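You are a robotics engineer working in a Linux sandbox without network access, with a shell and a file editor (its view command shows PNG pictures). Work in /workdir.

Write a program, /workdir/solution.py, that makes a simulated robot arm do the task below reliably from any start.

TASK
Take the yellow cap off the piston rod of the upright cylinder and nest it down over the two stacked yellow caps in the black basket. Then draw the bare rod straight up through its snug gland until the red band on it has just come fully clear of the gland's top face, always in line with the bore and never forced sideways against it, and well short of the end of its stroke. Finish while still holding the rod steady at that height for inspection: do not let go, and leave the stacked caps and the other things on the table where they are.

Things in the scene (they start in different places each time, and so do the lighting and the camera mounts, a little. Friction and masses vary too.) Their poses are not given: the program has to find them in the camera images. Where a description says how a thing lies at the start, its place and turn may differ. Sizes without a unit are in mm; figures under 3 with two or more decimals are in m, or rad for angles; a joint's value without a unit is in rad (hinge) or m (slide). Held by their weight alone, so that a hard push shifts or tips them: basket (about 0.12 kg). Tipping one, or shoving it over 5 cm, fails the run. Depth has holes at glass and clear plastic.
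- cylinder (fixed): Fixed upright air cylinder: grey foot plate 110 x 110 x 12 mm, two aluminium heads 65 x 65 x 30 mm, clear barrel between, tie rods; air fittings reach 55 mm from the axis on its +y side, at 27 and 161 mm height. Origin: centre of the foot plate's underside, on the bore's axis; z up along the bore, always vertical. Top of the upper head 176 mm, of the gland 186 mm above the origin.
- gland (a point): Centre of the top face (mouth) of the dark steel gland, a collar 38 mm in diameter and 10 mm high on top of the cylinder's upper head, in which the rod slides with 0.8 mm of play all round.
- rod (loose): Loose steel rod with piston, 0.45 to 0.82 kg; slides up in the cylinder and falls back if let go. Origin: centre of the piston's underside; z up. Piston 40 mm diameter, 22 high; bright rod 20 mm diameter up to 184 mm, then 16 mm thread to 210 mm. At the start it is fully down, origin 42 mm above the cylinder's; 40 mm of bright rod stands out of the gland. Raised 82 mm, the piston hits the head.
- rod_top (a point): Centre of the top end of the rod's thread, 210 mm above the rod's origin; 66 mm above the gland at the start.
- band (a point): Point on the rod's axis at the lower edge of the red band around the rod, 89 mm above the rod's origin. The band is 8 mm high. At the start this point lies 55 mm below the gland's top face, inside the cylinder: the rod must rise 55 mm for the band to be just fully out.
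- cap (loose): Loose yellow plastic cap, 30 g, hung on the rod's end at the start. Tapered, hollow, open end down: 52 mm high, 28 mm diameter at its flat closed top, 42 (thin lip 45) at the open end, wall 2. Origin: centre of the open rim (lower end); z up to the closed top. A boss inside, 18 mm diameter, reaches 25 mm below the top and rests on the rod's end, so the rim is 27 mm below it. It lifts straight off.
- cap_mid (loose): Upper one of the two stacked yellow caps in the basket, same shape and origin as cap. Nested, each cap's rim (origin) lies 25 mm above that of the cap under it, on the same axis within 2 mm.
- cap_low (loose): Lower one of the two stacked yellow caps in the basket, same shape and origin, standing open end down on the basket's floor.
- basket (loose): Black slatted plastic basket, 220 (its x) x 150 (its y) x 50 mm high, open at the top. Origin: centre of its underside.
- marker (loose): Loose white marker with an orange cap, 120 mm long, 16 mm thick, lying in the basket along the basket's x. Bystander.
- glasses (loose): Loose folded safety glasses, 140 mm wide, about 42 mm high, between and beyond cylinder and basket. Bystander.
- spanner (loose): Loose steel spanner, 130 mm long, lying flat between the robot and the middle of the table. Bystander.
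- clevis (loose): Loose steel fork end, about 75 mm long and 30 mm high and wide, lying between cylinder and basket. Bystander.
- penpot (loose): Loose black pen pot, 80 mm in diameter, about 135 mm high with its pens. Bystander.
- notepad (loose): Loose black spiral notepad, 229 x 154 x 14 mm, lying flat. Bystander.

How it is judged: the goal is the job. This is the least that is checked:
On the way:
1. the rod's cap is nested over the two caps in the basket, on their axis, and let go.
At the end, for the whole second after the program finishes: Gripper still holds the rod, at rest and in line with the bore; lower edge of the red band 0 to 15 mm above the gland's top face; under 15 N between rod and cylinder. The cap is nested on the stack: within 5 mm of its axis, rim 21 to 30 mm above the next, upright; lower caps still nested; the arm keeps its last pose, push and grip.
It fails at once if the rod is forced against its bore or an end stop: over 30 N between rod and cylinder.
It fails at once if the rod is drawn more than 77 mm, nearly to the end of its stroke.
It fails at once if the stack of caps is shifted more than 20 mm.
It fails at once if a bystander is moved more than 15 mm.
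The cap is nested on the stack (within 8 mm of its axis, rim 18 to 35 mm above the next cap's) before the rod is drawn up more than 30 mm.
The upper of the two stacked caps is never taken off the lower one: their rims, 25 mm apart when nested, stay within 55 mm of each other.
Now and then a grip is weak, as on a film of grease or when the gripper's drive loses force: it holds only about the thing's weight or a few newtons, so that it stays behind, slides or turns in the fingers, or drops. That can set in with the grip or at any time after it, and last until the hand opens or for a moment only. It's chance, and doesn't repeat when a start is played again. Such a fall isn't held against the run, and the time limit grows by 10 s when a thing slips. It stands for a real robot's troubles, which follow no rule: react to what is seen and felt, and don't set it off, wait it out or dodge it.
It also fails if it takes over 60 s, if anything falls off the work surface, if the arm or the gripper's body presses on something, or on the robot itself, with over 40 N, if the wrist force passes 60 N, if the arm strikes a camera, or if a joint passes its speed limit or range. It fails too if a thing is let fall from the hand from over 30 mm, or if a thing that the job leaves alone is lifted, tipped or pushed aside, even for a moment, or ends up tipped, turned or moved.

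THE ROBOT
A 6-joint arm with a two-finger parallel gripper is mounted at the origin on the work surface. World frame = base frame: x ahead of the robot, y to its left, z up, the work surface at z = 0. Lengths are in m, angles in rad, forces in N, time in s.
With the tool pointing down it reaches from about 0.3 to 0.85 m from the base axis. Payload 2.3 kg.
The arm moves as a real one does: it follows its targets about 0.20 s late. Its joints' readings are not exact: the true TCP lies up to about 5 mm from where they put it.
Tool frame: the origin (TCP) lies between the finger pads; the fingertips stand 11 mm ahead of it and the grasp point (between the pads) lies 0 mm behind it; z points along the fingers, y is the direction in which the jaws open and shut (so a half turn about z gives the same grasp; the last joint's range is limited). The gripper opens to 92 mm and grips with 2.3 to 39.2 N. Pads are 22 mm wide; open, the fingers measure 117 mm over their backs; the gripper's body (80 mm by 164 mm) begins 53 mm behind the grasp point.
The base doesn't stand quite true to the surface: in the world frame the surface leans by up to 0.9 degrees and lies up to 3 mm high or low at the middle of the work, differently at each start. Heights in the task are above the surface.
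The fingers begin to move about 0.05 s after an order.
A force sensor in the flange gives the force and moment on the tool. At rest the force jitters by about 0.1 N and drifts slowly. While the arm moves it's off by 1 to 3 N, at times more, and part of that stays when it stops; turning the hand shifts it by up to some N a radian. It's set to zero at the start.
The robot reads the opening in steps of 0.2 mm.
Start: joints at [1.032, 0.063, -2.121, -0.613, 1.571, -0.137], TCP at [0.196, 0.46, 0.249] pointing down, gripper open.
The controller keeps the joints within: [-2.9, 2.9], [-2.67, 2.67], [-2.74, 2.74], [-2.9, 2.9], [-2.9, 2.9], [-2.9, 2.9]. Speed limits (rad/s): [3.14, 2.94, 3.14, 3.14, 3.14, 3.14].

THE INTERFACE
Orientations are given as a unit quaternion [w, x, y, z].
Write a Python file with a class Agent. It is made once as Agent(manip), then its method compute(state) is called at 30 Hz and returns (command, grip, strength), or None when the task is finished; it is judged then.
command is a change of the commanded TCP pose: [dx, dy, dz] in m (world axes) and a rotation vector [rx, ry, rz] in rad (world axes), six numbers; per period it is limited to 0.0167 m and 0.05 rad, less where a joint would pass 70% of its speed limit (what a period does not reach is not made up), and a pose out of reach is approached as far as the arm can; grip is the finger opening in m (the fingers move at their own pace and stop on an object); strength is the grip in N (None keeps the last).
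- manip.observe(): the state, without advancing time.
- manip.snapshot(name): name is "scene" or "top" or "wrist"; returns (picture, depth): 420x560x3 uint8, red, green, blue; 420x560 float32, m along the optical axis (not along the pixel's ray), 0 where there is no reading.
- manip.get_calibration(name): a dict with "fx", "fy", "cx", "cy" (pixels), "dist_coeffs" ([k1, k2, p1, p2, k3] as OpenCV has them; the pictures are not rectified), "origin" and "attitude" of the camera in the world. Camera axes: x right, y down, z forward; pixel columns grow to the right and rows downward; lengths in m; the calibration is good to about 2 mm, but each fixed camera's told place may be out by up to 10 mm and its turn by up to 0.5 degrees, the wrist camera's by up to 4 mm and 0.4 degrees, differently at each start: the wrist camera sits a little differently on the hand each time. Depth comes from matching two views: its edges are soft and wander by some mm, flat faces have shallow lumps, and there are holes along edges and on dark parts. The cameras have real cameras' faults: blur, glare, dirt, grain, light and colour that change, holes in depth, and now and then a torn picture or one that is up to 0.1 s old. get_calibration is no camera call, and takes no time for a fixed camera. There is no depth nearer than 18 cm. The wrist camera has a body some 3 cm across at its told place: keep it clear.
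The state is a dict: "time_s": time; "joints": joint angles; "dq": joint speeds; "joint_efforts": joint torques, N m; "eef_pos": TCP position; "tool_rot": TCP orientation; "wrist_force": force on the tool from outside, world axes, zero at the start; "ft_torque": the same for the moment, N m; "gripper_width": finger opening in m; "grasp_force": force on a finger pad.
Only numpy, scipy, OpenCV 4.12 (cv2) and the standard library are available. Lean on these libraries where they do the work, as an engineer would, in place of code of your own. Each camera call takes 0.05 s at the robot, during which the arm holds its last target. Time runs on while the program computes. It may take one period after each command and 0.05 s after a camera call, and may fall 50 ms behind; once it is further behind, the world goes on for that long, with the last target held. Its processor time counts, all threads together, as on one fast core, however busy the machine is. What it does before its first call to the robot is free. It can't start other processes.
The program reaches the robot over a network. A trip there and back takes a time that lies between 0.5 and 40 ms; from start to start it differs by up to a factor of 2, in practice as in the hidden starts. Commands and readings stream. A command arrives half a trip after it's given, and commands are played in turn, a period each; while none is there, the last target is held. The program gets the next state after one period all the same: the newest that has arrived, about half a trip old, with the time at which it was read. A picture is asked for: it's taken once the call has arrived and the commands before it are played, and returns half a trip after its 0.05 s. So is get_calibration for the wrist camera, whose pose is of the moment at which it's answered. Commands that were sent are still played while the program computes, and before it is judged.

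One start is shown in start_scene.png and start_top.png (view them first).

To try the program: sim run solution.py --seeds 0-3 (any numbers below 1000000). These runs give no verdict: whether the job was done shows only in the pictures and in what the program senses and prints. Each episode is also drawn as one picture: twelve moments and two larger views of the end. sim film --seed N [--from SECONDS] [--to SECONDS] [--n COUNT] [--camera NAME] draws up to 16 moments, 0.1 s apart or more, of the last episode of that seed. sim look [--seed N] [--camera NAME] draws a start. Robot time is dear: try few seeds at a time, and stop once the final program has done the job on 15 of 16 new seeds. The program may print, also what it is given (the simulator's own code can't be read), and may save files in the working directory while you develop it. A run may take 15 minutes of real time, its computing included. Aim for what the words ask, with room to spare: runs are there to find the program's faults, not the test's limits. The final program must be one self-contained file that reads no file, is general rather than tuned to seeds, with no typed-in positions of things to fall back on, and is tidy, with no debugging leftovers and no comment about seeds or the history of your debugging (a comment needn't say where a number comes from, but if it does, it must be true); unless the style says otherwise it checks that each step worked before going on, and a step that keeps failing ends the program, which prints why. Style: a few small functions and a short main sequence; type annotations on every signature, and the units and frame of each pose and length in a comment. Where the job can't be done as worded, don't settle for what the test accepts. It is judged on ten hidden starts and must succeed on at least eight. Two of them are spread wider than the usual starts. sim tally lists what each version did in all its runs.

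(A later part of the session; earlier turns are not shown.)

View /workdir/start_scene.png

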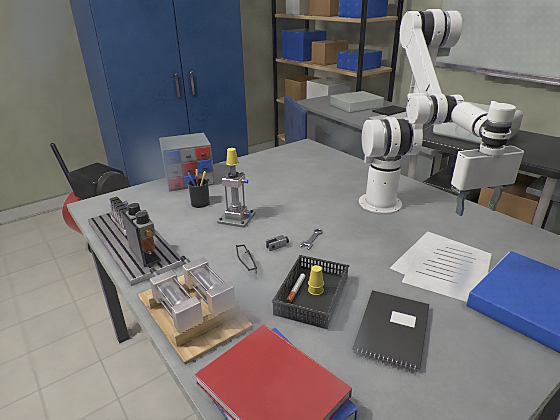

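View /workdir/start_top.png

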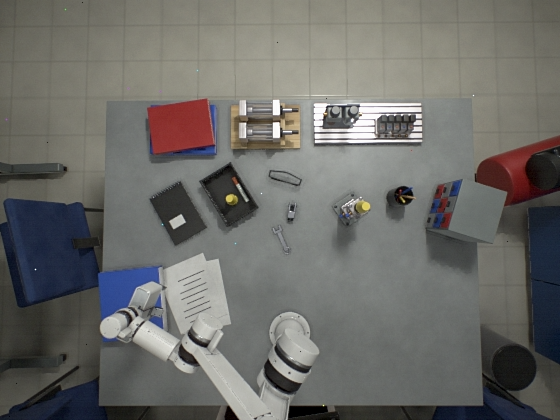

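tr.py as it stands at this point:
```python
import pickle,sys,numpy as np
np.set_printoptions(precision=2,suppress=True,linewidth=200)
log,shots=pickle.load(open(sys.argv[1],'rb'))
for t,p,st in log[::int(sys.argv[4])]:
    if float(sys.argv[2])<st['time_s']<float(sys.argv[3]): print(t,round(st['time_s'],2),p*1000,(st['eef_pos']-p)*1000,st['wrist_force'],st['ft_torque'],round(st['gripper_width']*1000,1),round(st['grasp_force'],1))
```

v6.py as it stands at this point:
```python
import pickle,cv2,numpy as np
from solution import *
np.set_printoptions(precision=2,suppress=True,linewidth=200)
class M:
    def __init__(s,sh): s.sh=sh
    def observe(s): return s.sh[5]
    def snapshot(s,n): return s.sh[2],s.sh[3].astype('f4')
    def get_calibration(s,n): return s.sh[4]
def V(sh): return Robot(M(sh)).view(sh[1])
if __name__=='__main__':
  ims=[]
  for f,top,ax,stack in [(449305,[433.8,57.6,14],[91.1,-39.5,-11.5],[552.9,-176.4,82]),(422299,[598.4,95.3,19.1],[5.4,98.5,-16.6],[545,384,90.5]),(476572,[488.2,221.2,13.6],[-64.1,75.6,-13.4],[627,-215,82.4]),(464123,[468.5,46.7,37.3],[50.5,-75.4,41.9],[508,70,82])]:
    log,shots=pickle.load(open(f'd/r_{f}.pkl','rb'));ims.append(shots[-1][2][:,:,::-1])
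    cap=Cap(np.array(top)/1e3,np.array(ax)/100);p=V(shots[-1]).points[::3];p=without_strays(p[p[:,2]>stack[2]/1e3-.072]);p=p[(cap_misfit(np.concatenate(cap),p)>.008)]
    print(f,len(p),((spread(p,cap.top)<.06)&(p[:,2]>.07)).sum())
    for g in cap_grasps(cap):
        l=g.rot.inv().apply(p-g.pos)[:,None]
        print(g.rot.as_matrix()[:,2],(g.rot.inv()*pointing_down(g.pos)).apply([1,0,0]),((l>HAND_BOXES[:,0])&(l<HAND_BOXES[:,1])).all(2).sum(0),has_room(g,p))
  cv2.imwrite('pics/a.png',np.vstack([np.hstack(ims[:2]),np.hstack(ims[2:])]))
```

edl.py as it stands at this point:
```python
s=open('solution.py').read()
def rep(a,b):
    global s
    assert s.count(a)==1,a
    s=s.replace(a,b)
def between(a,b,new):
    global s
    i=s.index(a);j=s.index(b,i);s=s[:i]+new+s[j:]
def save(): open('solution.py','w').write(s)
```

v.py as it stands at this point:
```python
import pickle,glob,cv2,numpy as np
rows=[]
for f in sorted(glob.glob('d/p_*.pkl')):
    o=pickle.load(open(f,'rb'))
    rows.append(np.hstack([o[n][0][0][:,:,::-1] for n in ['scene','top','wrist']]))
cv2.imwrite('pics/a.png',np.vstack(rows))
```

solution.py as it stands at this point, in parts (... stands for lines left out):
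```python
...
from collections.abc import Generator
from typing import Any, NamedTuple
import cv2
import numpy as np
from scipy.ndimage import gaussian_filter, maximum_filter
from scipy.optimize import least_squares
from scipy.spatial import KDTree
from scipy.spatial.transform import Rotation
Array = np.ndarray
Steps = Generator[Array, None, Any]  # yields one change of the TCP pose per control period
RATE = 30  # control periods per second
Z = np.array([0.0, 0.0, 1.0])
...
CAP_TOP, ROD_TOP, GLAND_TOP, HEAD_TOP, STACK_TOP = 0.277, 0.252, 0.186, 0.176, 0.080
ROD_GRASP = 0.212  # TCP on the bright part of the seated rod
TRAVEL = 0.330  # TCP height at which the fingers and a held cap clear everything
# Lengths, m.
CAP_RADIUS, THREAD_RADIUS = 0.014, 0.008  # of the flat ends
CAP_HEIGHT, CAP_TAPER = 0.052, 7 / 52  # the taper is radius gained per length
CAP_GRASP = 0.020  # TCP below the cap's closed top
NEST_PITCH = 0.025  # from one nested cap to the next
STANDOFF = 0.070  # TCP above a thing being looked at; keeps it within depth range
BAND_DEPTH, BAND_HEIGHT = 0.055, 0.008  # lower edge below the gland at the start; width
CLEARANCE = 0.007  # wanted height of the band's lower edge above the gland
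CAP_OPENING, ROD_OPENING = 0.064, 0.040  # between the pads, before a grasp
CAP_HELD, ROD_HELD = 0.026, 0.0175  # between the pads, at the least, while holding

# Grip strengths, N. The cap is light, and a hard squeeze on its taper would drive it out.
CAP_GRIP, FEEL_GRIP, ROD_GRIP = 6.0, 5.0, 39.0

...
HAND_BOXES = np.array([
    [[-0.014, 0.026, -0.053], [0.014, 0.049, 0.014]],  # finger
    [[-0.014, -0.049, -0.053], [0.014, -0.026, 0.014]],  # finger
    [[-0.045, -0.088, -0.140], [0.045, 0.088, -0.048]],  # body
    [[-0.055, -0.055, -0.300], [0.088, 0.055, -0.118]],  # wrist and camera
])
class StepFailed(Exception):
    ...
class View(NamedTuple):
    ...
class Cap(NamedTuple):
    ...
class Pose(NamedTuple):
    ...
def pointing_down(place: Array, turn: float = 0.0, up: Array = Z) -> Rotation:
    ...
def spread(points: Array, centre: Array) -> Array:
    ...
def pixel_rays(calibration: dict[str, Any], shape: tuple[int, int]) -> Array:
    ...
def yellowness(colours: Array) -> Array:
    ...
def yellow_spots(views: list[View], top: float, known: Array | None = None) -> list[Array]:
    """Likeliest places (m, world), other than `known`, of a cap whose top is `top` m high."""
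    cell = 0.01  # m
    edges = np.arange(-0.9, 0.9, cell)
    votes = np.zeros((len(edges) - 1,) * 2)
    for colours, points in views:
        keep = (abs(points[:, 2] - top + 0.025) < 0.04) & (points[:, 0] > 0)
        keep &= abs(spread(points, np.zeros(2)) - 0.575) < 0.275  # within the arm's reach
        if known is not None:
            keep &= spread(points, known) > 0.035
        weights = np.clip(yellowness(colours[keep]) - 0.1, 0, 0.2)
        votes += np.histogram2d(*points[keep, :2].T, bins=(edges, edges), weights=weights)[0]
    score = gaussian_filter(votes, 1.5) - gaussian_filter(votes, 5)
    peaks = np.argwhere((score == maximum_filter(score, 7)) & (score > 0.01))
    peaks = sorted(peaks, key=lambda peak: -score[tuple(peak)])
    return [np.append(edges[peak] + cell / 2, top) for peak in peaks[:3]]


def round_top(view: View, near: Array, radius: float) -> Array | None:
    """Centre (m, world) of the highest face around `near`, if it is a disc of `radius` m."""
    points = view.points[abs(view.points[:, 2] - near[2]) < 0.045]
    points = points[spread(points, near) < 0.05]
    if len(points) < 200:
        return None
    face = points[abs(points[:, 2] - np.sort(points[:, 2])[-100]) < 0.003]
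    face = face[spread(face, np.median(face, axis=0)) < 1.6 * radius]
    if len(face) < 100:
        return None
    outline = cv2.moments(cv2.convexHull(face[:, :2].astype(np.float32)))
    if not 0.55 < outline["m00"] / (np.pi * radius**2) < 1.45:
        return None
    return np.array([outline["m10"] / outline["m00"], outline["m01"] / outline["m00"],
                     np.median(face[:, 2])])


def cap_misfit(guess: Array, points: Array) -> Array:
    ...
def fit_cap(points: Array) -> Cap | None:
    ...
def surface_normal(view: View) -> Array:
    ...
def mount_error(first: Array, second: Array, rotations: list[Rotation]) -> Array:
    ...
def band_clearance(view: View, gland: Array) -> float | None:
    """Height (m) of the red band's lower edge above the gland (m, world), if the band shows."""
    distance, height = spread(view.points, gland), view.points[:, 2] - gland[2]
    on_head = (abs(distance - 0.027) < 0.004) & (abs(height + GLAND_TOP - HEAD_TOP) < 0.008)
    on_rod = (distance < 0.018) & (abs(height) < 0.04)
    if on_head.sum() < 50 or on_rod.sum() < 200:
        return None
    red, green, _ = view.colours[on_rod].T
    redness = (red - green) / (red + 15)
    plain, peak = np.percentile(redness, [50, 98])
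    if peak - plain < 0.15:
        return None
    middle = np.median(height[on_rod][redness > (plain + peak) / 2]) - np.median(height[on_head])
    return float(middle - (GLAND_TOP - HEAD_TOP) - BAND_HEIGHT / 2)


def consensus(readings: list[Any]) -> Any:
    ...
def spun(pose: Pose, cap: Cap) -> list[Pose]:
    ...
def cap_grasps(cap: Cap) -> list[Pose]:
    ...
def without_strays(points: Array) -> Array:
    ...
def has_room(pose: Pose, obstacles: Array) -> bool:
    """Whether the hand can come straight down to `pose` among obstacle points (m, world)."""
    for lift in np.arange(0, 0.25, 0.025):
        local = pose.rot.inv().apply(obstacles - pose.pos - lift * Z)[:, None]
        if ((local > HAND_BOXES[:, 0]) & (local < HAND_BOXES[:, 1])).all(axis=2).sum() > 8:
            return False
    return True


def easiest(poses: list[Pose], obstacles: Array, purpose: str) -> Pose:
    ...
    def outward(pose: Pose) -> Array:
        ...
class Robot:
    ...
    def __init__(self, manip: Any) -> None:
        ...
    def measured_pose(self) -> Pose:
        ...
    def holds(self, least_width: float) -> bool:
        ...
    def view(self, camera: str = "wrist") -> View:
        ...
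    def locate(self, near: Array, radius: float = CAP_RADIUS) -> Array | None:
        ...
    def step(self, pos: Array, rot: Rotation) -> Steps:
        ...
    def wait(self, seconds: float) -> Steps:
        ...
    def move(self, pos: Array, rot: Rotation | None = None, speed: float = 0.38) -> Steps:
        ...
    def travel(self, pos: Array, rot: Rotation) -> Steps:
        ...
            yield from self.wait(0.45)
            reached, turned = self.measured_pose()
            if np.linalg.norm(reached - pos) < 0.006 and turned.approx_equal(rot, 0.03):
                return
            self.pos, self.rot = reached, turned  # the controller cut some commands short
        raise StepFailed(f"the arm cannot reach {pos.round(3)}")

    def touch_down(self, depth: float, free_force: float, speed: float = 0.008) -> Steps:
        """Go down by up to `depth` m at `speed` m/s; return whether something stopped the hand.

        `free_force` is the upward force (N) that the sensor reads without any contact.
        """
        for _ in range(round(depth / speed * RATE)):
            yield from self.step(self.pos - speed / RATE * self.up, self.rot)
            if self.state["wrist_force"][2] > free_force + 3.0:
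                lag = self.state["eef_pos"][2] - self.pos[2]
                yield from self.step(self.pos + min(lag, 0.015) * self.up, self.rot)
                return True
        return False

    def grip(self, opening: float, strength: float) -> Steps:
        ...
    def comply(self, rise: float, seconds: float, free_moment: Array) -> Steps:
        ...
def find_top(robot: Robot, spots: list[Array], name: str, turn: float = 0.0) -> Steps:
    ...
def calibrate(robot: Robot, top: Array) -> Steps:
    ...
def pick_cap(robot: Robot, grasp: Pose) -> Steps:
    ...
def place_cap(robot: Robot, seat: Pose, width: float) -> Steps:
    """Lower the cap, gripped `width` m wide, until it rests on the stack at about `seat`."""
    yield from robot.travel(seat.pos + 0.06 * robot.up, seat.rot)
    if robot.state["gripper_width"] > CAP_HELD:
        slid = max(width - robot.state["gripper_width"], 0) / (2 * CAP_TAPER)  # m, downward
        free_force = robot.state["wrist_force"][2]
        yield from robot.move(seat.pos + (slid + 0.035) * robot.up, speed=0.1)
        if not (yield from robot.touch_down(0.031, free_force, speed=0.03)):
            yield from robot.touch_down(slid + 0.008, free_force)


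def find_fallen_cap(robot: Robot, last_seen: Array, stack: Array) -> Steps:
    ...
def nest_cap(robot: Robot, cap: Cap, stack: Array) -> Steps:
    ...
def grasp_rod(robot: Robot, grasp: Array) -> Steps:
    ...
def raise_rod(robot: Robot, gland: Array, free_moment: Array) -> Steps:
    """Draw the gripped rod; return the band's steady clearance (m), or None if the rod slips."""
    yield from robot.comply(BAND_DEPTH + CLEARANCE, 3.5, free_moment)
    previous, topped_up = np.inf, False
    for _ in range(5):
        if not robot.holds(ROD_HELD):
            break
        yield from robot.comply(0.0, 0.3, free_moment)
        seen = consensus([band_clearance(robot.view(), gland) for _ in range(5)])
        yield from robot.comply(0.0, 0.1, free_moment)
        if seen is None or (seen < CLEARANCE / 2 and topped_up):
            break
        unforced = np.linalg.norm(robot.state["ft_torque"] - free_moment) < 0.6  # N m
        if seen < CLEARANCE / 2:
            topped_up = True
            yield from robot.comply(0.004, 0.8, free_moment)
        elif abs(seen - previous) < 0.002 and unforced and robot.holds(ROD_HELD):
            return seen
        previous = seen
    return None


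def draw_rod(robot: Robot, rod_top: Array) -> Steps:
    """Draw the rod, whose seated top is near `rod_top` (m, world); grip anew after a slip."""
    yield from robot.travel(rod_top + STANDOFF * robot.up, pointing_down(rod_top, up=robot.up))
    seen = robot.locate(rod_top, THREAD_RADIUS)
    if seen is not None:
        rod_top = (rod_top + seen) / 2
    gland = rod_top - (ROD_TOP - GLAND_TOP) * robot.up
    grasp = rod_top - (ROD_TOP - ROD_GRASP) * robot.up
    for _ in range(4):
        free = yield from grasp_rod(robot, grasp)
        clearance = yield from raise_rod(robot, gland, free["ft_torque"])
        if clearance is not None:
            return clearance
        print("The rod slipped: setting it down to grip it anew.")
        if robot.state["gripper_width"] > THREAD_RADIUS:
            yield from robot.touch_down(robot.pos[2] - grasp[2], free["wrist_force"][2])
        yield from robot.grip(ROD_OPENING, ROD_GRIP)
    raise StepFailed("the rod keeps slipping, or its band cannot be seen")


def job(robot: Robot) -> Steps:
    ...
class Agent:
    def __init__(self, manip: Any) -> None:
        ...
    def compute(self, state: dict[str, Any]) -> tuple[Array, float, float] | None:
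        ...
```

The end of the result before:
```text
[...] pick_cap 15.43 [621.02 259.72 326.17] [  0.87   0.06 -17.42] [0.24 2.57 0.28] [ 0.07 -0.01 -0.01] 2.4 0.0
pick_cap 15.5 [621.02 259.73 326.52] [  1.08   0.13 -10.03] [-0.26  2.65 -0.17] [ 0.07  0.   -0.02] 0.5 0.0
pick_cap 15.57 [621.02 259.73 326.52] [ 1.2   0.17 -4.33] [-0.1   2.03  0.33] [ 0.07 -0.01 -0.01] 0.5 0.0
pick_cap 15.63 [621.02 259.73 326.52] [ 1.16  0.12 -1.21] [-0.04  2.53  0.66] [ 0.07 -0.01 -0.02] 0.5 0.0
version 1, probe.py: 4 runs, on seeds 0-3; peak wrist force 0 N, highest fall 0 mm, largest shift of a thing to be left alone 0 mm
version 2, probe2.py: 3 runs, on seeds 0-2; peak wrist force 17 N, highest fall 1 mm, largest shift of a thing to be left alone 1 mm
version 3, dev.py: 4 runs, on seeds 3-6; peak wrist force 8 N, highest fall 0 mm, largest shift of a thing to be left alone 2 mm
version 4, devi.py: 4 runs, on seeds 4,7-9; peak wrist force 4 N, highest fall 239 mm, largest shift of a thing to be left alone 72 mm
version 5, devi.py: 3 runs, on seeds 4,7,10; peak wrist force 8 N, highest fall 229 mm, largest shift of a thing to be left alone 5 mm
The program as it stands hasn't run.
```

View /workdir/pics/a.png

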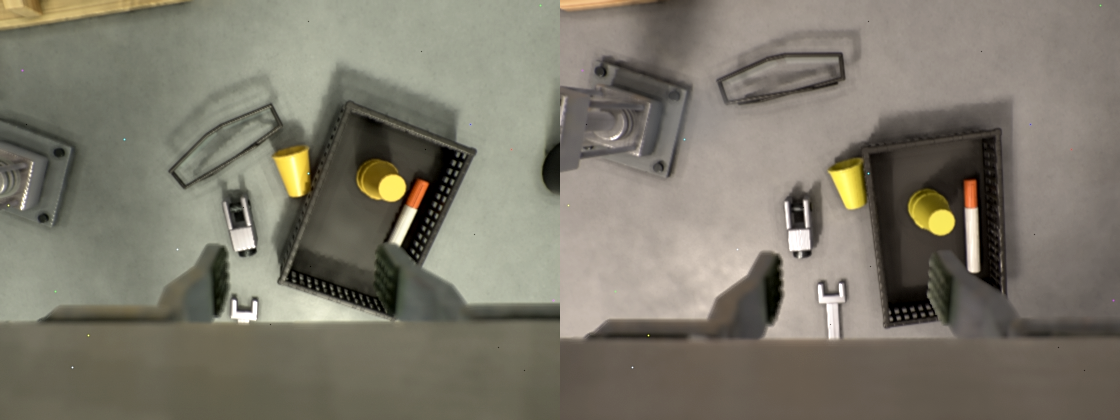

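```bash
cd /workdir; cat > inj_rod.py <<'E'
_I={}
def inject(s,st,r):
    u=s.m.get_calibration('top')['origin'][0]*1e5%1
    if TAG[-1]=='raise_rod' and 't' not in _I: _I['t']=st['time_s']+1+u*3; _I['d']=[.12,.25,9][int(u*100)%3]; print('inject',_I)
    if 't' in _I and r[1]>0: _I['d']=0
    if 't' in _I and 0<st['time_s']-_I['t']<_I['d']: return r[0],r[1],2.3
    return r
E
cat solution.py devtail.py inj_rod.py > devi.py; sim run devi.py --seeds 11-14
```

```text
seed 11: ran (47.4 s, 0.12 s of it while the program computed)
  peaks (forces smoothed over 0.04 s; joint_speed as a share of its limit): {'wrist_N': 10.12, 'joint_speed': 0.42}
  printed:
        5.1 [ 415.6 -235.2   78.7] 0
        9.6 [520.2 156.3 273.7] 0
        12.5 [515.9 154.6 273.7] 0
    12.5 calibrate [517.2 157.6 273.7]  (array([-2.2,  2.5,  0. ]), array([-11.8,  10.4]))
    16.1 pick_cap 35.1 Mmax 0.15 Mend 0.02 Fz -1.1..4.2 
    20.5 touch_down False Mmax 0.04 Mend 0.03 Fz -0.5..0.6 
    21.2 touch_down True Mmax 0.14 Mend 0.14 Fz -0.1..5.7 
    21.2 place_cap None Mmax 0.14 Mend 0.14 Fz -2.0..5.7 
        22.6 [ 418.4 -234.   104.6] 0
        26.2 [517.  157.2 248.6] 0
    30.1 grasp_rod  Mmax 0.38 Mend 0.22 Fz -0.7..1.4 
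    inject {'t': np.float64(31.270247225747024), 'd': 9}
    31.4 raise_rod None Mmax 0.53 Mend 0.06 Fz -8.3..0.6 
    The rod slipped: setting it down to grip it anew.
    31.9 touch_down True Mmax 0.48 Mend 0.29 Fz -4.9..4.8 
    35.0 grasp_rod  Mmax 0.34 Mend 0.22 Fz -1.0..0.9 
    36.7 raise_rod None Mmax 0.38 Mend 0.03 Fz -8.1..-0.0 
    The rod slipped: setting it down to grip it anew.
    37.3 touch_down True Mmax 1.19 Mend 1.09 Fz -8.3..4.0 
    40.5 grasp_rod  Mmax 0.29 Mend 0.22 Fz -0.5..1.1 
        44.3 4.7 [4.7, 4.6, 4.2, 6.1, 5.5]
        45.3 4.4 [4.4, 4.9, 3.9, 4.0, 5.2]
    46.1 raise_rod 4.4 Mmax 0.68 Mend 0.02 Fz -8.7..1.5 
    Done: cap nested, rod held with its band 4.4 mm above the gland.
    d/r_434790.pkl
seed 12: ran (53.46 s, 0.11 s of it while the program computed)
  peaks (forces smoothed over 0.04 s; joint_speed as a share of its limit): {'wrist_N': 12.9, 'joint_speed': 0.52}
  printed:
        4.1 [652.4 233.3  86.5] 0
        7.3 [ 578.5 -120.5  284.8] 0
        10.2 [ 580.6 -123.8  284.6] 0
    10.2 calibrate [ 578.  -123.2  284.6]  (array([2.7, 0. , 0. ]), array([-13. ,  15.5]))
    13.8 pick_cap None Mmax 0.21 Mend 0.13 Fz -1.4..2.4 
        15.4 [ 577.9 -123.7  284.8] 0
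    The cap slipped or did not seat: fetching it again.
    18.8 pick_cap 33.4 Mmax 0.13 Mend 0.09 Fz -1.6..3.3 
    23.0 touch_down False Mmax 0.11 Mend 0.07 Fz -0.9..1.7 
    23.7 touch_down True Mmax 0.18 Mend 0.18 Fz -0.3..5.0 
    23.7 place_cap None Mmax 0.18 Mend 0.18 Fz -1.3..5.0 
        25.1 [649.5 232.2 112.6] 0
        28.1 [ 578.  -124.1  259.8] 0
    32.0 grasp_rod  Mmax 0.26 Mend 0.14 Fz -0.8..2.0 
    inject {'t': np.float64(34.66086736819707), 'd': 0.12}
    34.8 raise_rod None Mmax 0.46 Mend 0.11 Fz -7.7..-0.3 
    The rod slipped: setting it down to grip it anew.
    39.5 touch_down True Mmax 0.64 Mend 0.64 Fz -9.5..6.8 
    43.6 grasp_rod  Mmax 0.69 Mend 0.04 Fz -3.8..1.3 
        47.4 3.8 [2.3, 3.2, 5.1, 3.9, 3.8]
        48.4 2.9 [5.0, 2.5, 4.3, 2.8, 2.9]
        50.3 7.5 [8.6, 7.5, 7.6, 6.5, 6.6]
        51.3 7.5 [6.8, 7.5, 8.2, 7.8, 7.3]
    52.1 raise_rod 7.5 Mmax 0.76 Mend 0.15 Fz -8.5..-1.2 
    Done: cap nested, rod held with its band 7.5 mm above the gland.
    d/r_442275.pkl
seed 13: ran (41.68 s, 0.06 s of it while the program computed)
  peaks (forces smoothed over 0.04 s; joint_speed as a share of its limit): {'wrist_N': 8.72, 'joint_speed': 0.46}
  printed:
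        3.8 [596.  262.   85.3] 0
        7.2 [ 502.1 -131.3  280.7] 0
        10.0 [ 499.9 -135.7  280.5] 0
    10.0 calibrate [ 498.9 -132.4  280.5]  (array([1.9, 2.9, 0. ]), array([6.5, 4.7]))
    13.5 pick_cap 33.9 Mmax 0.16 Mend 0.11 Fz -0.7..3.8 
    17.8 touch_down False Mmax 0.05 Mend 0.03 Fz -0.5..0.8 
    18.5 touch_down True Mmax 0.16 Mend 0.16 Fz -0.2..4.6 
    18.5 place_cap None Mmax 0.16 Mend 0.16 Fz -2.2..4.6 
        20.0 [593.8 263.7 111.3] 0
        23.4 [ 498.5 -132.6  255.6] 0
    27.2 grasp_rod  Mmax 0.72 Mend 0.24 Fz -1.3..1.4 
    inject {'t': np.float64(30.102590108291643), 'd': 9}
    30.1 raise_rod None Mmax 0.43 Mend 0.15 Fz -9.2..0.1 
    The rod slipped: setting it down to grip it anew.
    31.5 touch_down True Mmax 0.18 Mend 0.18 Fz -5.7..4.2 
    35.0 grasp_rod  Mmax 0.17 Mend 0.16 Fz -0.8..1.9 
        38.8 3.9 [4.6, 2.9, 2.7, 3.9, 5.8]
        39.7 3.8 [4.1, 4.5, 3.8, 3.5, 3.5]
    40.4 raise_rod 3.8 Mmax 0.63 Mend 0.10 Fz -8.9..-0.2 
    Done: cap nested, rod held with its band 3.8 mm above the gland.
    d/r_483666.pkl
seed 14: ran (44.02 s, 0.12 s of it while the program computed)
  peaks (forces smoothed over 0.04 s; joint_speed as a share of its limit): {'wrist_N': 11.64, 'joint_speed': 0.4}
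  printed:
        3.8 [546.9 212.1  81.8] 0
        7.5 [ 626.3 -272.2  281.8] 0
        10.5 [ 624.4 -272.6  281.8] 0
    10.5 calibrate [ 625.2 -271.5  281.8]  (array([-0.2,  1.4,  0. ]), array([-8.2, 14.1]))
    14.0 pick_cap 34.4 Mmax 0.13 Mend 0.03 Fz -2.3..2.0 
    18.7 touch_down False Mmax 0.03 Mend 0.01 Fz -1.3..0.9 
    19.4 touch_down True Mmax 0.15 Mend 0.15 Fz -0.7..4.9 
    19.4 place_cap None Mmax 0.15 Mend 0.15 Fz -2.3..4.9 
        20.9 [546.8 213.6 107.9] 0
        24.7 [ 624.7 -272.   256.9] 0
    28.6 grasp_rod  Mmax 0.41 Mend 0.21 Fz -1.3..0.9 
    inject {'t': np.float64(30.898476871057937), 'd': 0.12}
    31.0 raise_rod None Mmax 0.55 Mend 0.06 Fz -9.4..-0.2 
    The rod slipped: setting it down to grip it anew.
    34.0 touch_down True Mmax 1.07 Mend 1.07 Fz -14.0..6.8 
    37.1 grasp_rod  Mmax 0.10 Mend 0.10 Fz -1.9..1.5 
        40.9 5.5 [4.2, 6.1, 5.7, 5.5, 4.0]
        41.9 5.6 [4.7, 5.6, 5.6, 5.5, 6.2]
    42.7 raise_rod 5.6 Mmax 0.63 Mend 0.04 Fz -9.5..-1.4 
    Done: cap nested, rod held with its band 5.6 mm above the gland.
    d/r_459194.pkl
seed 11 drawn, picture: /workdir/pics/film_22_11.png
seed 12 drawn, picture: /workdir/pics/film_22_12.png
seed 13 drawn, picture: /workdir/pics/film_22_13.png
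seed 14 drawn, picture: /workdir/pics/film_22_14.png
4 run
```

```bash
cd /workdir; python3 tr.py d/r_434790.pkl 36.2 37.7 2; cat > v7.py <<'E'
import glob,inspect,sys,os
from v6 import *
import solution
src=inspect.getsource(yellow_spots).replace("np.append(edges[peak] + cell / 2, top)","np.append(edges[peak], score[tuple(peak)])");exec(src)
for f in sorted(glob.glob('d/r_*.pkl'),key=os.path.getmtime)[-int(sys.argv[1]):]:
    log,shots=pickle.load(open(f,'rb'));vs=[V(s) for s in shots[:2]]*2
    print(f,*yellow_spots(vs,STACK_TOP)[:2],'|',*yellow_spots(vs,CAP_TOP)[:2])
    o=[]
    for sh in shots:
        if sh[0]!='raise_rod':continue
        c,p=V(sh);g=sh[5]['eef_pos']-[0,0,.088];m=(spread(p,g)<.018)&(abs(p[:,2]-g[2])<.04)
        r=(c[m,0]-c[m,1])/(c[m,0]+15);a,b=np.percentile(r,[50,98])
        F=cv2.GaussianBlur(sh[2],(3,3),0).astype('f4')[195:245,265:325];w=np.clip((F[...,0]-F[...,1])/(F[...,0]+15)-(a+b)/2,0,None)
        o.append((round(float(b-a),2),int(m.sum()),round(float((w.sum(1)*np.arange(50)).sum()/w.sum()),2)))
    if o: print('      ',o)
E
python3 v7.py 30
```

```text
raise_rod 36.23 [517.49 157.41 224.98] [ 0.27  0.18 -4.65] [-1.35 -0.11 -7.36] [-0.04  0.    0.01] 19.1 39.0
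raise_rod 36.29 [517.47 157.42 226.64] [ 0.31  0.23 -4.82] [-1.89  0.94 -7.83] [-0.03  0.    0.02] 19.1 39.0
raise_rod 36.36 [517.45 157.44 228.34] [ 0.3   0.27 -5.  ] [-1.52  0.59 -7.58] [-0.03 -0.    0.01] 18.9 39.0
raise_rod 36.42 [517.43 157.45 230.09] [ 0.32  0.3  -5.12] [-1.55  0.62 -7.58] [-0.03 -0.    0.01] 18.9 39.0
raise_rod 36.49 [517.41 157.47 231.87] [ 0.31  0.32 -5.28] [-1.86  0.11 -6.94] [-0.02  0.    0.01] 18.6 39.0
raise_rod 36.56 [517.38 157.49 233.68] [ 0.31  0.31 -5.42] [-1.25  0.62 -7.66] [-0.03  0.    0.02] 18.6 39.0
raise_rod 36.62 [517.36 157.5  235.5 ] [ 0.32  0.33 -5.5 ] [-1.23  0.37 -7.52] [-0.02  0.01  0.02] 18.4 39.0
raise_rod 36.69 [517.34 157.52 237.35] [ 0.35  0.32 -5.56] [-1.16 -0.02 -7.18] [-0.03  0.    0.01] 17.9 39.0
touch_down 36.76 [517.33 157.53 238.01] [ 0.49  0.38 -4.2 ] [-1.44 -0.24 -2.55] [-0.08  0.06  0.01] 15.2 41.0
touch_down 36.83 [517.33 157.52 237.48] [ 0.68  0.38 -1.57] [-1.16 -1.14 -7.66] [-0.03 -0.    0.01] 15.2 39.0
touch_down 36.89 [517.34 157.52 236.94] [0.43 0.39 0.29] [-1.79 -0.33 -8.04] [-0.02  0.01  0.01] 15.2 39.0
touch_down 36.96 [517.35 157.51 236.41] [0.4  0.38 1.55] [-1.94  0.11 -8.27] [-0.03  0.01  0.02] 15.2 39.0
touch_down 37.02 [517.35 157.51 235.88] [0.37 0.37 2.13] [-1.84  0.24 -7.24] [-0.04  0.02  0.01] 15.2 39.0
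touch_down 37.09 [517.36 157.5  235.34] [0.39 0.36 2.66] [-1.88  0.07 -7.29] [-0.04  0.02  0.  ] 15.2 39.0
touch_down 37.16 [517.37 157.49 234.81] [0.48 0.39 3.2 ] [-2.41 -0.19 -3.42] [-0.06  0.09  0.01] 15.2 39.0
touch_down 37.23 [517.37 157.49 234.28] [0.84 0.47 3.74] [-2.43  0.27 -2.72] [-0.06  0.18  0.02] 15.2 39.0
touch_down 37.29 [517.38 157.48 233.74] [1.21 0.56 4.23] [-7.91 -1.19  3.53] [-0.34  1.14  0.  ] 15.2 39.0
 37.36 [517.33 157.53 237.97] [ 1.57  0.62 -0.09] [-6.65 -1.14  4.75] [-0.29  0.94  0.01] 15.2 39.0
 37.42 [517.33 157.53 237.97] [ 1.74  0.7  -0.11] [-3.45  0.32  2.37] [-0.1   0.36  0.02] 15.5 19.5
 37.49 [517.33 157.53 237.97] [ 1.4   0.67 -0.37] [-1.48  0.58 -0.01] [-0.01 -0.01  0.02] 20.6 0.0
 37.56 [517.33 157.53 237.97] [ 0.63  0.56 -0.67] [-1.7   0.59  0.16] [-0.01 -0.    0.02] 28.3 0.0
 37.62 [517.33 157.53 237.97] [ 0.39  0.5  -0.27] [-1.04  1.15  0.66] [-0.01 -0.    0.02] 36.3 0.0
 37.69 [517.33 157.53 237.97] [0.44 0.48 0.29] [-1.37  1.2   0.3 ] [-0.01 -0.01  0.01] 39.0 0.0
d/r_448111.pkl [0.52 0.31 3.9 ] [ 0.56 -0.5   0.21] | [ 0.46 -0.12  2.22] [0.15 0.46 0.03]
       [(0.49, 1549, 15.39), (0.48, 1472, 15.36), (0.48, 1529, 15.38), (0.49, 1438, 15.22), (0.49, 1569, 15.25), (0.49, 1431, 15.26), (0.49, 1587, 15.22), (0.49, 1564, 15.22), (0.49, 1475, 15.16), (0.51, 1323, 15.22)]
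d/r_487282.pkl [ 0.48 -0.21  1.9 ] [ 0.52 -0.48  0.2 ] | [0.47 0.13 1.51]
       [(0.28, 1968, 18.42), (0.28, 1958, 18.53), (0.27, 1978, 18.59), (0.29, 1929, 18.39), (0.29, 1960, 18.61), (0.27, 1928, 17.27), (0.29, 1947, 18.69), (0.27, 1965, 18.84), (0.29, 1980, 18.1), (0.29, 1891, 18.34)]
d/r_464123.pkl [0.5  0.08 1.98] [0.8  0.2  0.16] | [ 0.63 -0.23  2.2 ] [0.14 0.47 0.01]
d/r_476572.pkl [ 0.63 -0.21  3.02] | [0.47 0.28 4.17]
d/r_488541.pkl [ 0.51 -0.13  3.14] [ 0.52 -0.48  0.18] | [0.66 0.21 5.02]
d/r_449305.pkl [ 0.55 -0.17  1.17] | [0.61 0.25 0.92]
d/r_422299.pkl [0.54 0.39 5.17] [ 0.5  -0.45  0.26] | [ 0.46 -0.25  3.54]
       [(0.59, 1683, 18.04), (0.61, 1745, 17.95)]
d/r_483666.pkl [0.59 0.27 2.76] [ 0.48 -0.45  0.21] | [ 0.49 -0.13  2.02]
       [(0.51, 1909, 18.1), (0.49, 1963, 18.4)]
d/r_459194.pkl [0.54 0.22 2.9 ] [ 0.62 -0.23  0.04] | [ 0.63 -0.26  1.91] [0.14 0.47 0.02]
       [(0.54, 1876, 22.34), (0.53, 1904, 22.39)]
d/r_442275.pkl [0.65 0.24 2.88] [ 0.48 -0.49  0.26] | [ 0.57 -0.11  2.28]
       [(0.48, 1596, 17.66), (0.47, 1510, 17.36), (0.46, 1550, 17.52), (0.47, 1627, 17.63)]
d/r_434790.pkl [ 0.42 -0.23  1.78] | [0.52 0.16 3.91]
       [(0.23, 2249, 24.43), (0.25, 2242, 24.44)]
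```

```bash
cd /workdir; python3 - <<'E'
from edl import *
rep('''    if len(points) < 200:
        return None
    face = points[abs(points[:, 2] - np.sort(points[:, 2])[-100]) < 0.003]
''','''    heights = np.sort(points[:, 2])
    levels = heights[:-150][heights[150:] - heights[:-150] < 0.002]  # where points crowd
    if len(levels) == 0:
        return None
    face = points[abs(points[:, 2] - levels[-1]) < 0.003]
''')
rep('''        if not (yield from robot.touch_down(0.031, free_force, speed=0.03)):
            yield from robot.touch_down(slid + 0.008, free_force)
''','''        yield from robot.touch_down(seat.pos[2] + slid + 0.004, free_force, speed=0.03)
        yield from robot.touch_down(seat.pos[2] - 0.004, free_force)
''')
rep('''depth: float, free_force: float, speed: float = 0.008) -> Steps:
        """Go down by up to `depth` m at `speed` m/s; return whether something stopped the hand.''','''height: float, free_force: float, speed: float = 0.008) -> Steps:
        """Lower the TCP to `height` (m, world) at `speed` m/s, or until something resists.''')
rep("round(depth / speed * RATE)","round((self.pos[2] - height) / speed * RATE)")
rep('''                return True
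        return False
''','''                return
''')
rep("touch_down(robot.pos[2] - grasp[2], ","touch_down(grasp[2], ")
rep("CLEARANCE = 0.007  # wanted height of the band's lower edge above the gland","CLEARANCE, LEAST_CLEARANCE = 0.008, 0.003  # band's lower edge above the gland: aim, limit")
s_=None
between("        if seen is None or (seen <","def draw_rod",'''        if seen is None or (seen < LEAST_CLEARANCE and topped_up):
            break
        unforced = np.linalg.norm(robot.state["ft_torque"] - free_moment) < 0.6  # N m
        if seen < LEAST_CLEARANCE:
            previous, topped_up = np.inf, True
            yield from robot.comply(0.004, 0.8, free_moment)
        elif abs(seen - previous) < 0.0015 and unforced and robot.holds(ROD_HELD):
            return seen
        else:
            previous = seen
    return None


''')
rep("for _ in range(5):\n        if not","for _ in range(6):\n        if not")
save()
E
cat > v8.py <<'E'
import glob,os
from v6 import *
ims=[]
for f in sorted(glob.glob('d/r_*.pkl'),key=os.path.getmtime):
    log,shots=pickle.load(open(f,'rb'));o=[]
    for tag,dz in(('draw_rod',.136),('raise_rod',.088)):
      for sh in [s for s in shots if s[0]==tag][:1]:
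        c,p=V(sh);g=sh[5]['eef_pos']-[0,0,dz];m=(spread(p,g)<.018)&(abs(p[:,2]-g[2])<.04)
        r=(c[m,0]-c[m,1])/(c[m,0]+15);a,b=np.percentile(r,[50,98]);o.append(round(float(b-a),2))
        if dz<.1: ims.append(cv2.resize(sh[2][185:275,250:340,::-1],None,fx=2,fy=2))
    print(f,o)
cv2.imwrite('pics/a.png',np.hstack(ims[-10:]))
E
python3 v8.py
```

View /workdir/pics/a.png

```text
d/r_448111.pkl [0.49]
d/r_487282.pkl [0.28]
d/r_464123.pkl []
d/r_476572.pkl []
d/r_488541.pkl []
d/r_449305.pkl []
d/r_422299.pkl [0.59]
d/r_483666.pkl [0.51]
d/r_459194.pkl [0.54]
d/r_442275.pkl [0.48]
d/r_434790.pkl [0.23]
```

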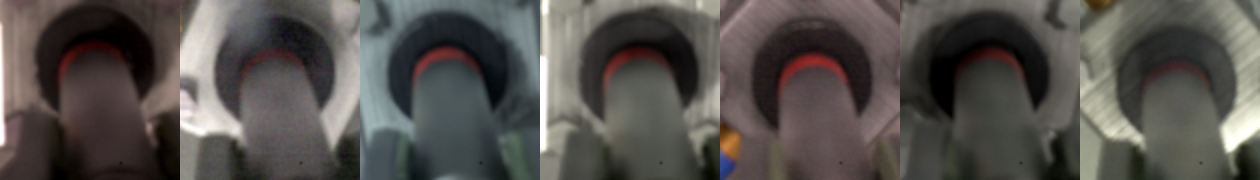

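```bash
cd /workdir; python3 - <<'E'
from edl import *
rep("if peak - plain < 0.15:","if peak - plain < max(0.08, 5 * np.median(abs(redness - plain))):")
save()
E
rm d/r_* d/q_*; cat solution.py devtail.py > dev.py; sim run dev.py --seeds 20-27 | grep -v touch_down; python3 v7.py 8; sim tally | tail -3
```

```text
seed 20: ran (36.03 s, 0.3 s of it while the program computed)
  peaks (forces smoothed over 0.04 s; joint_speed as a share of its limit): {'wrist_N': 8.97, 'joint_speed': 0.46}
  printed:
        3.5 [395.1 199.5  82.9] 0
        7.6 [ 545.  -347.1  285.9] 0
        10.5 [ 544.5 -349.5  286.1] 0
    10.5 calibrate [ 543.5 -348.   286.1]  (array([1.6, 0.8, 0. ]), array([-8.6, 18. ]))
    14.1 pick_cap 33.6 Mmax 0.21 Mend 0.17 Fz -1.6..2.3 
    19.8 place_cap None Mmax 0.21 Mend 0.16 Fz -2.2..5.5 
        21.3 [393.5 199.3 108.6] 0
        25.2 [ 543.4 -347.7  261. ] 0
    29.1 grasp_rod  Mmax 0.40 Mend 0.20 Fz -0.6..1.8 
        32.9 6.7 [5.7, 6.7, 6.2, 6.7, 6.8]
        33.9 6.2 [5.8, 7.7, 6.2, 6.4, 6.1]
    34.7 raise_rod 6.2 Mmax 0.44 Mend 0.17 Fz -6.7..-0.1 
    Done: cap nested, rod held with its band 6.2 mm above the gland.
    d/r_458368.pkl
seed 21: ran (36.69 s, 0.12 s of it while the program computed)
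  peaks (forces smoothed over 0.04 s; joint_speed as a share of its limit): {'wrist_N': 7.48, 'joint_speed': 0.4}
  printed:
        5.0 [ 445.9 -241.5   88.1] 0
        9.5 [601.7 172.2 279.5] 0
        12.3 [604.5 168.8 279.6] 0
    12.3 calibrate [601.4 169.1 279.6]  (array([2.9, 1.2, 0. ]), array([ 6.9, 12.8]))
    15.8 pick_cap 34.1 Mmax 0.09 Mend 0.03 Fz -2.5..2.3 
    21.0 place_cap None Mmax 0.19 Mend 0.19 Fz -2.1..5.4 
        22.5 [ 444.  -238.9  113.7] 0
        26.1 [600.7 168.9 254.7] 0
    29.9 grasp_rod  Mmax 0.15 Mend 0.15 Fz -1.3..1.7 
        33.7 5.8 [5.5, 5.5, 5.8, 6.0, 5.8]
        34.7 5.2 [6.2, 4.1, 4.6, 5.5, 5.2]
    35.4 raise_rod 5.2 Mmax 0.21 Mend 0.01 Fz -5.7..-0.9 
    Done: cap nested, rod held with its band 5.2 mm above the gland.
    d/r_487155.pkl
seed 22: ran (32.77 s, 0.26 s of it while the program computed)
  peaks (forces smoothed over 0.04 s; joint_speed as a share of its limit): {'wrist_N': 7.79, 'joint_speed': 0.55}
  printed:
        3.7 [512.1 196.8  79.4] 0
        6.8 [623.8 -53.4 276.1] 0
        9.7 [622.6 -55.4 276.1] 0
    9.7 calibrate [622.2 -53.8 276.1]  (array([0.5, 1.6, 0. ]), array([ 2.3, 11.9]))
    13.1 pick_cap 35.1 Mmax 0.15 Mend 0.08 Fz -1.5..3.1 
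    17.7 place_cap None Mmax 0.20 Mend 0.20 Fz -2.3..5.7 
        19.2 [511.3 197.9 105.2] 0
        22.2 [621.2 -53.5 251.3] 0
    26.0 grasp_rod  Mmax 0.29 Mend 0.28 Fz -0.5..1.6 
        29.8 5.9 [6.3, 4.1, 6.3, 5.9, 5.4]
        30.8 5.0 [6.5, 5.1, 4.9, 5.0, 5.0]
    31.4 raise_rod 5.0 Mmax 0.39 Mend 0.05 Fz -7.8..0.4 
    Done: cap nested, rod held with its band 5.0 mm above the gland.
    d/r_447550.pkl
seed 23: ran (36.33 s, 0.23 s of it while the program computed)
  peaks (forces smoothed over 0.04 s; joint_speed as a share of its limit): {'wrist_N': 6.76, 'joint_speed': 0.4}
  printed:
        5.3 [ 545.  -229.9   90.5] 0
        9.7 [632.8 136.8 284.6] 0
        12.6 [632.2 134.7 284.6] 0
    12.6 calibrate [631.4 136.  284.6]  (array([0.5, 1.5, 0. ]), array([-11.3,  14.3]))
    16.1 pick_cap 33.9 Mmax 0.12 Mend 0.05 Fz -1.5..2.6 
    21.0 place_cap None Mmax 0.13 Mend 0.13 Fz -2.3..5.3 
        22.5 [ 544.5 -228.4  116.5] 0
        25.5 [630.9 136.1 259.6] 0
    29.4 grasp_rod  Mmax 0.38 Mend 0.16 Fz -1.4..1.9 
        33.2 7.1 [6.5, 6.3, 7.7, 7.4, 7.1]
        34.2 6.1 [6.6, 5.5, 6.1, 5.0, 6.9]
    35.0 raise_rod 6.1 Mmax 0.45 Mend 0.07 Fz -7.4..-0.8 
    Done: cap nested, rod held with its band 6.1 mm above the gland.
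    d/r_452909.pkl
seed 24: ran (34.8 s, 0.05 s of it while the program computed)
  peaks (forces smoothed over 0.04 s; joint_speed as a share of its limit): {'wrist_N': 8.88, 'joint_speed': 0.43}
  printed:
        3.5 [450.4 153.9  83.3] 0
        7.1 [ 589.5 -259.9  276. ] 0
        10.0 [ 595.2 -264.9  276.2] 0
    10.0 calibrate [ 589.9 -265.2  276.2]  (array([ 4.7, -2.4,  0. ]), array([-10.5,  -3.7]))
    13.6 pick_cap 34.8 Mmax 0.13 Mend 0.08 Fz -1.9..2.6 
    18.8 place_cap None Mmax 0.17 Mend 0.17 Fz -2.7..5.4 
        20.3 [446.5 149.9 108.8] 0
        24.0 [ 589.6 -264.9  251.2] 0
    27.9 grasp_rod  Mmax 0.22 Mend 0.10 Fz -2.0..1.7 
        31.7 3.4 [2.6, 3.1, 3.6, 4.2, 3.4]
        32.7 3.4 [3.4, 5.1, 3.1, 4.8, 2.2]
    33.5 raise_rod 3.4 Mmax 0.17 Mend 0.08 Fz -7.1..-0.8 
    Done: cap nested, rod held with its band 3.4 mm above the gland.
    d/r_445569.pkl
seed 25: ran (37.41 s, 0.05 s of it while the program computed)
  peaks (forces smoothed over 0.04 s; joint_speed as a share of its limit): {'wrist_N': 7.8, 'joint_speed': 0.41}
  printed:
        5.2 [ 482.6 -254.5   85.4] 0
        9.8 [550.8 252.  278.9] 0
        12.6 [552.2 254.9 279. ] 0
    12.6 calibrate [552.9 252.7 279. ]  (array([ 0.2, -2.3,  0. ]), array([4.8, 8.9]))
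    16.1 pick_cap 34.1 Mmax 0.13 Mend 0.05 Fz -0.9..3.9 
    21.6 place_cap None Mmax 0.22 Mend 0.22 Fz -2.1..6.2 
        23.0 [ 481.4 -256.1  111.4] 0
        26.9 [552.7 252.  254.2] 0
    30.7 grasp_rod  Mmax 0.36 Mend 0.07 Fz -0.4..2.6 
        34.5 5.2 [4.7, 5.2, 6.6, 4.5, 5.5]
        35.5 6.5 [6.8, 5.3, 6.6, 6.5, 4.1]
    36.1 raise_rod 6.5 Mmax 0.25 Mend 0.05 Fz -5.7..-0.1 
    Done: cap nested, rod held with its band 6.5 mm above the gland.
    d/r_459433.pkl
seed 26: ran (35.9 s, 0.15 s of it while the program computed)
  peaks (forces smoothed over 0.04 s; joint_speed as a share of its limit): {'wrist_N': 7.65, 'joint_speed': 0.4}
  printed:
        5.0 [ 614.4 -131.8   82. ] 0
        9.3 [570.1 180.1 277. ] 0
        12.2 [568.1 181.6 277. ] 0
    12.2 calibrate [569.8 181.8 277. ]  (array([-1.7, -0.3,  0. ]), array([-3.4, 10.5]))
    15.8 pick_cap 34.4 Mmax 0.16 Mend 0.03 Fz -2.8..1.9 
    20.5 place_cap None Mmax 0.16 Mend 0.16 Fz -3.3..4.5 
        21.9 [ 616.4 -132.4  108.1] 0
        25.1 [569.6 181.5 252. ] 0
    29.0 grasp_rod  Mmax 0.44 Mend 0.20 Fz -1.3..2.1 
        32.8 7.1 [7.1, 7.8, 7.0, 7.1, 7.4]
        33.8 8.2 [8.2, 8.9, 8.3, 7.5, 8.0]
    34.6 raise_rod 8.2 Mmax 0.45 Mend 0.02 Fz -8.6..-1.1 
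    Done: cap nested, rod held with its band 8.2 mm above the gland.
    d/r_473941.pkl
seed 27: ran (33.3 s, 0.12 s of it while the program computed)
  peaks (forces smoothed over 0.04 s; joint_speed as a share of its limit): {'wrist_N': 9.02, 'joint_speed': 0.53}
  printed:
        3.5 [444.  211.4  85.1] 0
        6.6 [579.9 -86.2 280.2] 0
        9.5 [577.8 -91.6 280.2] 0
    9.5 calibrate [576.2 -87.9 280.2]  (array([2.1, 3.4, 0. ]), array([-12.8,  -1.7]))
    13.1 pick_cap 34.6 Mmax 0.21 Mend 0.15 Fz -2.0..2.5 
    17.8 place_cap None Mmax 0.28 Mend 0.28 Fz -2.6..5.9 
        19.3 [440.7 213.5 111. ] 0
        22.5 [575.9 -87.7 255.1] 0
    26.4 grasp_rod  Mmax 0.25 Mend 0.08 Fz -0.7..1.3 
        30.2 5.3 [5.6, 4.4, 5.5, 5.3, 5.3]
        31.2 4.6 [3.5, 4.6, 7.1, 4.4, 6.6]
    32.0 raise_rod 4.6 Mmax 0.16 Mend 0.14 Fz -6.1..0.1 
    Done: cap nested, rod held with its band 4.6 mm above the gland.
    d/r_437558.pkl
seed 20 drawn, picture: /workdir/pics/film_30_20.png
seed 21 drawn, picture: /workdir/pics/film_30_21.png
seed 22 drawn, picture: /workdir/pics/film_30_22.png
seed 23 drawn, picture: /workdir/pics/film_30_23.png
seed 24 drawn, picture: /workdir/pics/film_30_24.png
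seed 25 drawn, picture: /workdir/pics/film_30_25.png
seed 26 drawn, picture: /workdir/pics/film_30_26.png
seed 27 drawn, picture: /workdir/pics/film_30_27.png
8 run
d/r_447550.pkl [0.5  0.21 3.77] [ 0.45 -0.45  0.04] | [ 0.62 -0.04  3.08]
       [(0.54, 1971, 20.12), (0.54, 1943, 20.16)]
d/r_452909.pkl [ 0.54 -0.22  1.83] [ 0.48 -0.33  0.02] | [0.63 0.14 1.85]
       [(0.4, 1986, 20.54), (0.4, 1953, 20.47)]
d/r_458368.pkl [0.39 0.2  3.41] [ 0.34 -0.42  0.03] | [ 0.54 -0.34  2.87]
       [(0.43, 1589, 18.06), (0.41, 1663, 18.2)]
d/r_487155.pkl [ 0.45 -0.22  0.53] [ 0.51 -0.47  0.02] | [0.6  0.17 0.18]
       [(0.49, 1663, 16.72), (0.48, 1650, 16.76)]
d/r_445569.pkl [0.45 0.16 3.92] [ 0.47 -0.46  0.06] | [ 0.59 -0.25  3.11]
       [(0.32, 1469, 13.25), (0.33, 1443, 13.09)]
d/r_437558.pkl [0.44 0.23 3.59] [ 0.51 -0.45  0.38] | [ 0.58 -0.08  3.73]
       [(0.5, 1741, 17.61), (0.5, 1694, 17.66)]
d/r_473941.pkl [ 0.61 -0.11  2.91] [ 0.47 -0.48  0.39] | [0.57 0.2  4.06]
       [(0.28, 2257, 24.95), (0.28, 2249, 24.98)]
d/r_459433.pkl [ 0.47 -0.26  0.09] | [0.54 0.24 0.22]
       [(0.49, 2052, 20.59), (0.48, 2057, 20.59)]
version 6, devi.py: 4 runs, on seeds 11-14; peak wrist force 13 N, highest fall 20 mm, largest shift of a thing to be left alone 0 mm
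version 7, dev.py: 8 runs, on seeds 20-27; peak wrist force 9 N, highest fall 0 mm, largest shift of a thing to be left alone 0 mm
The program as it stands hasn't run.
```

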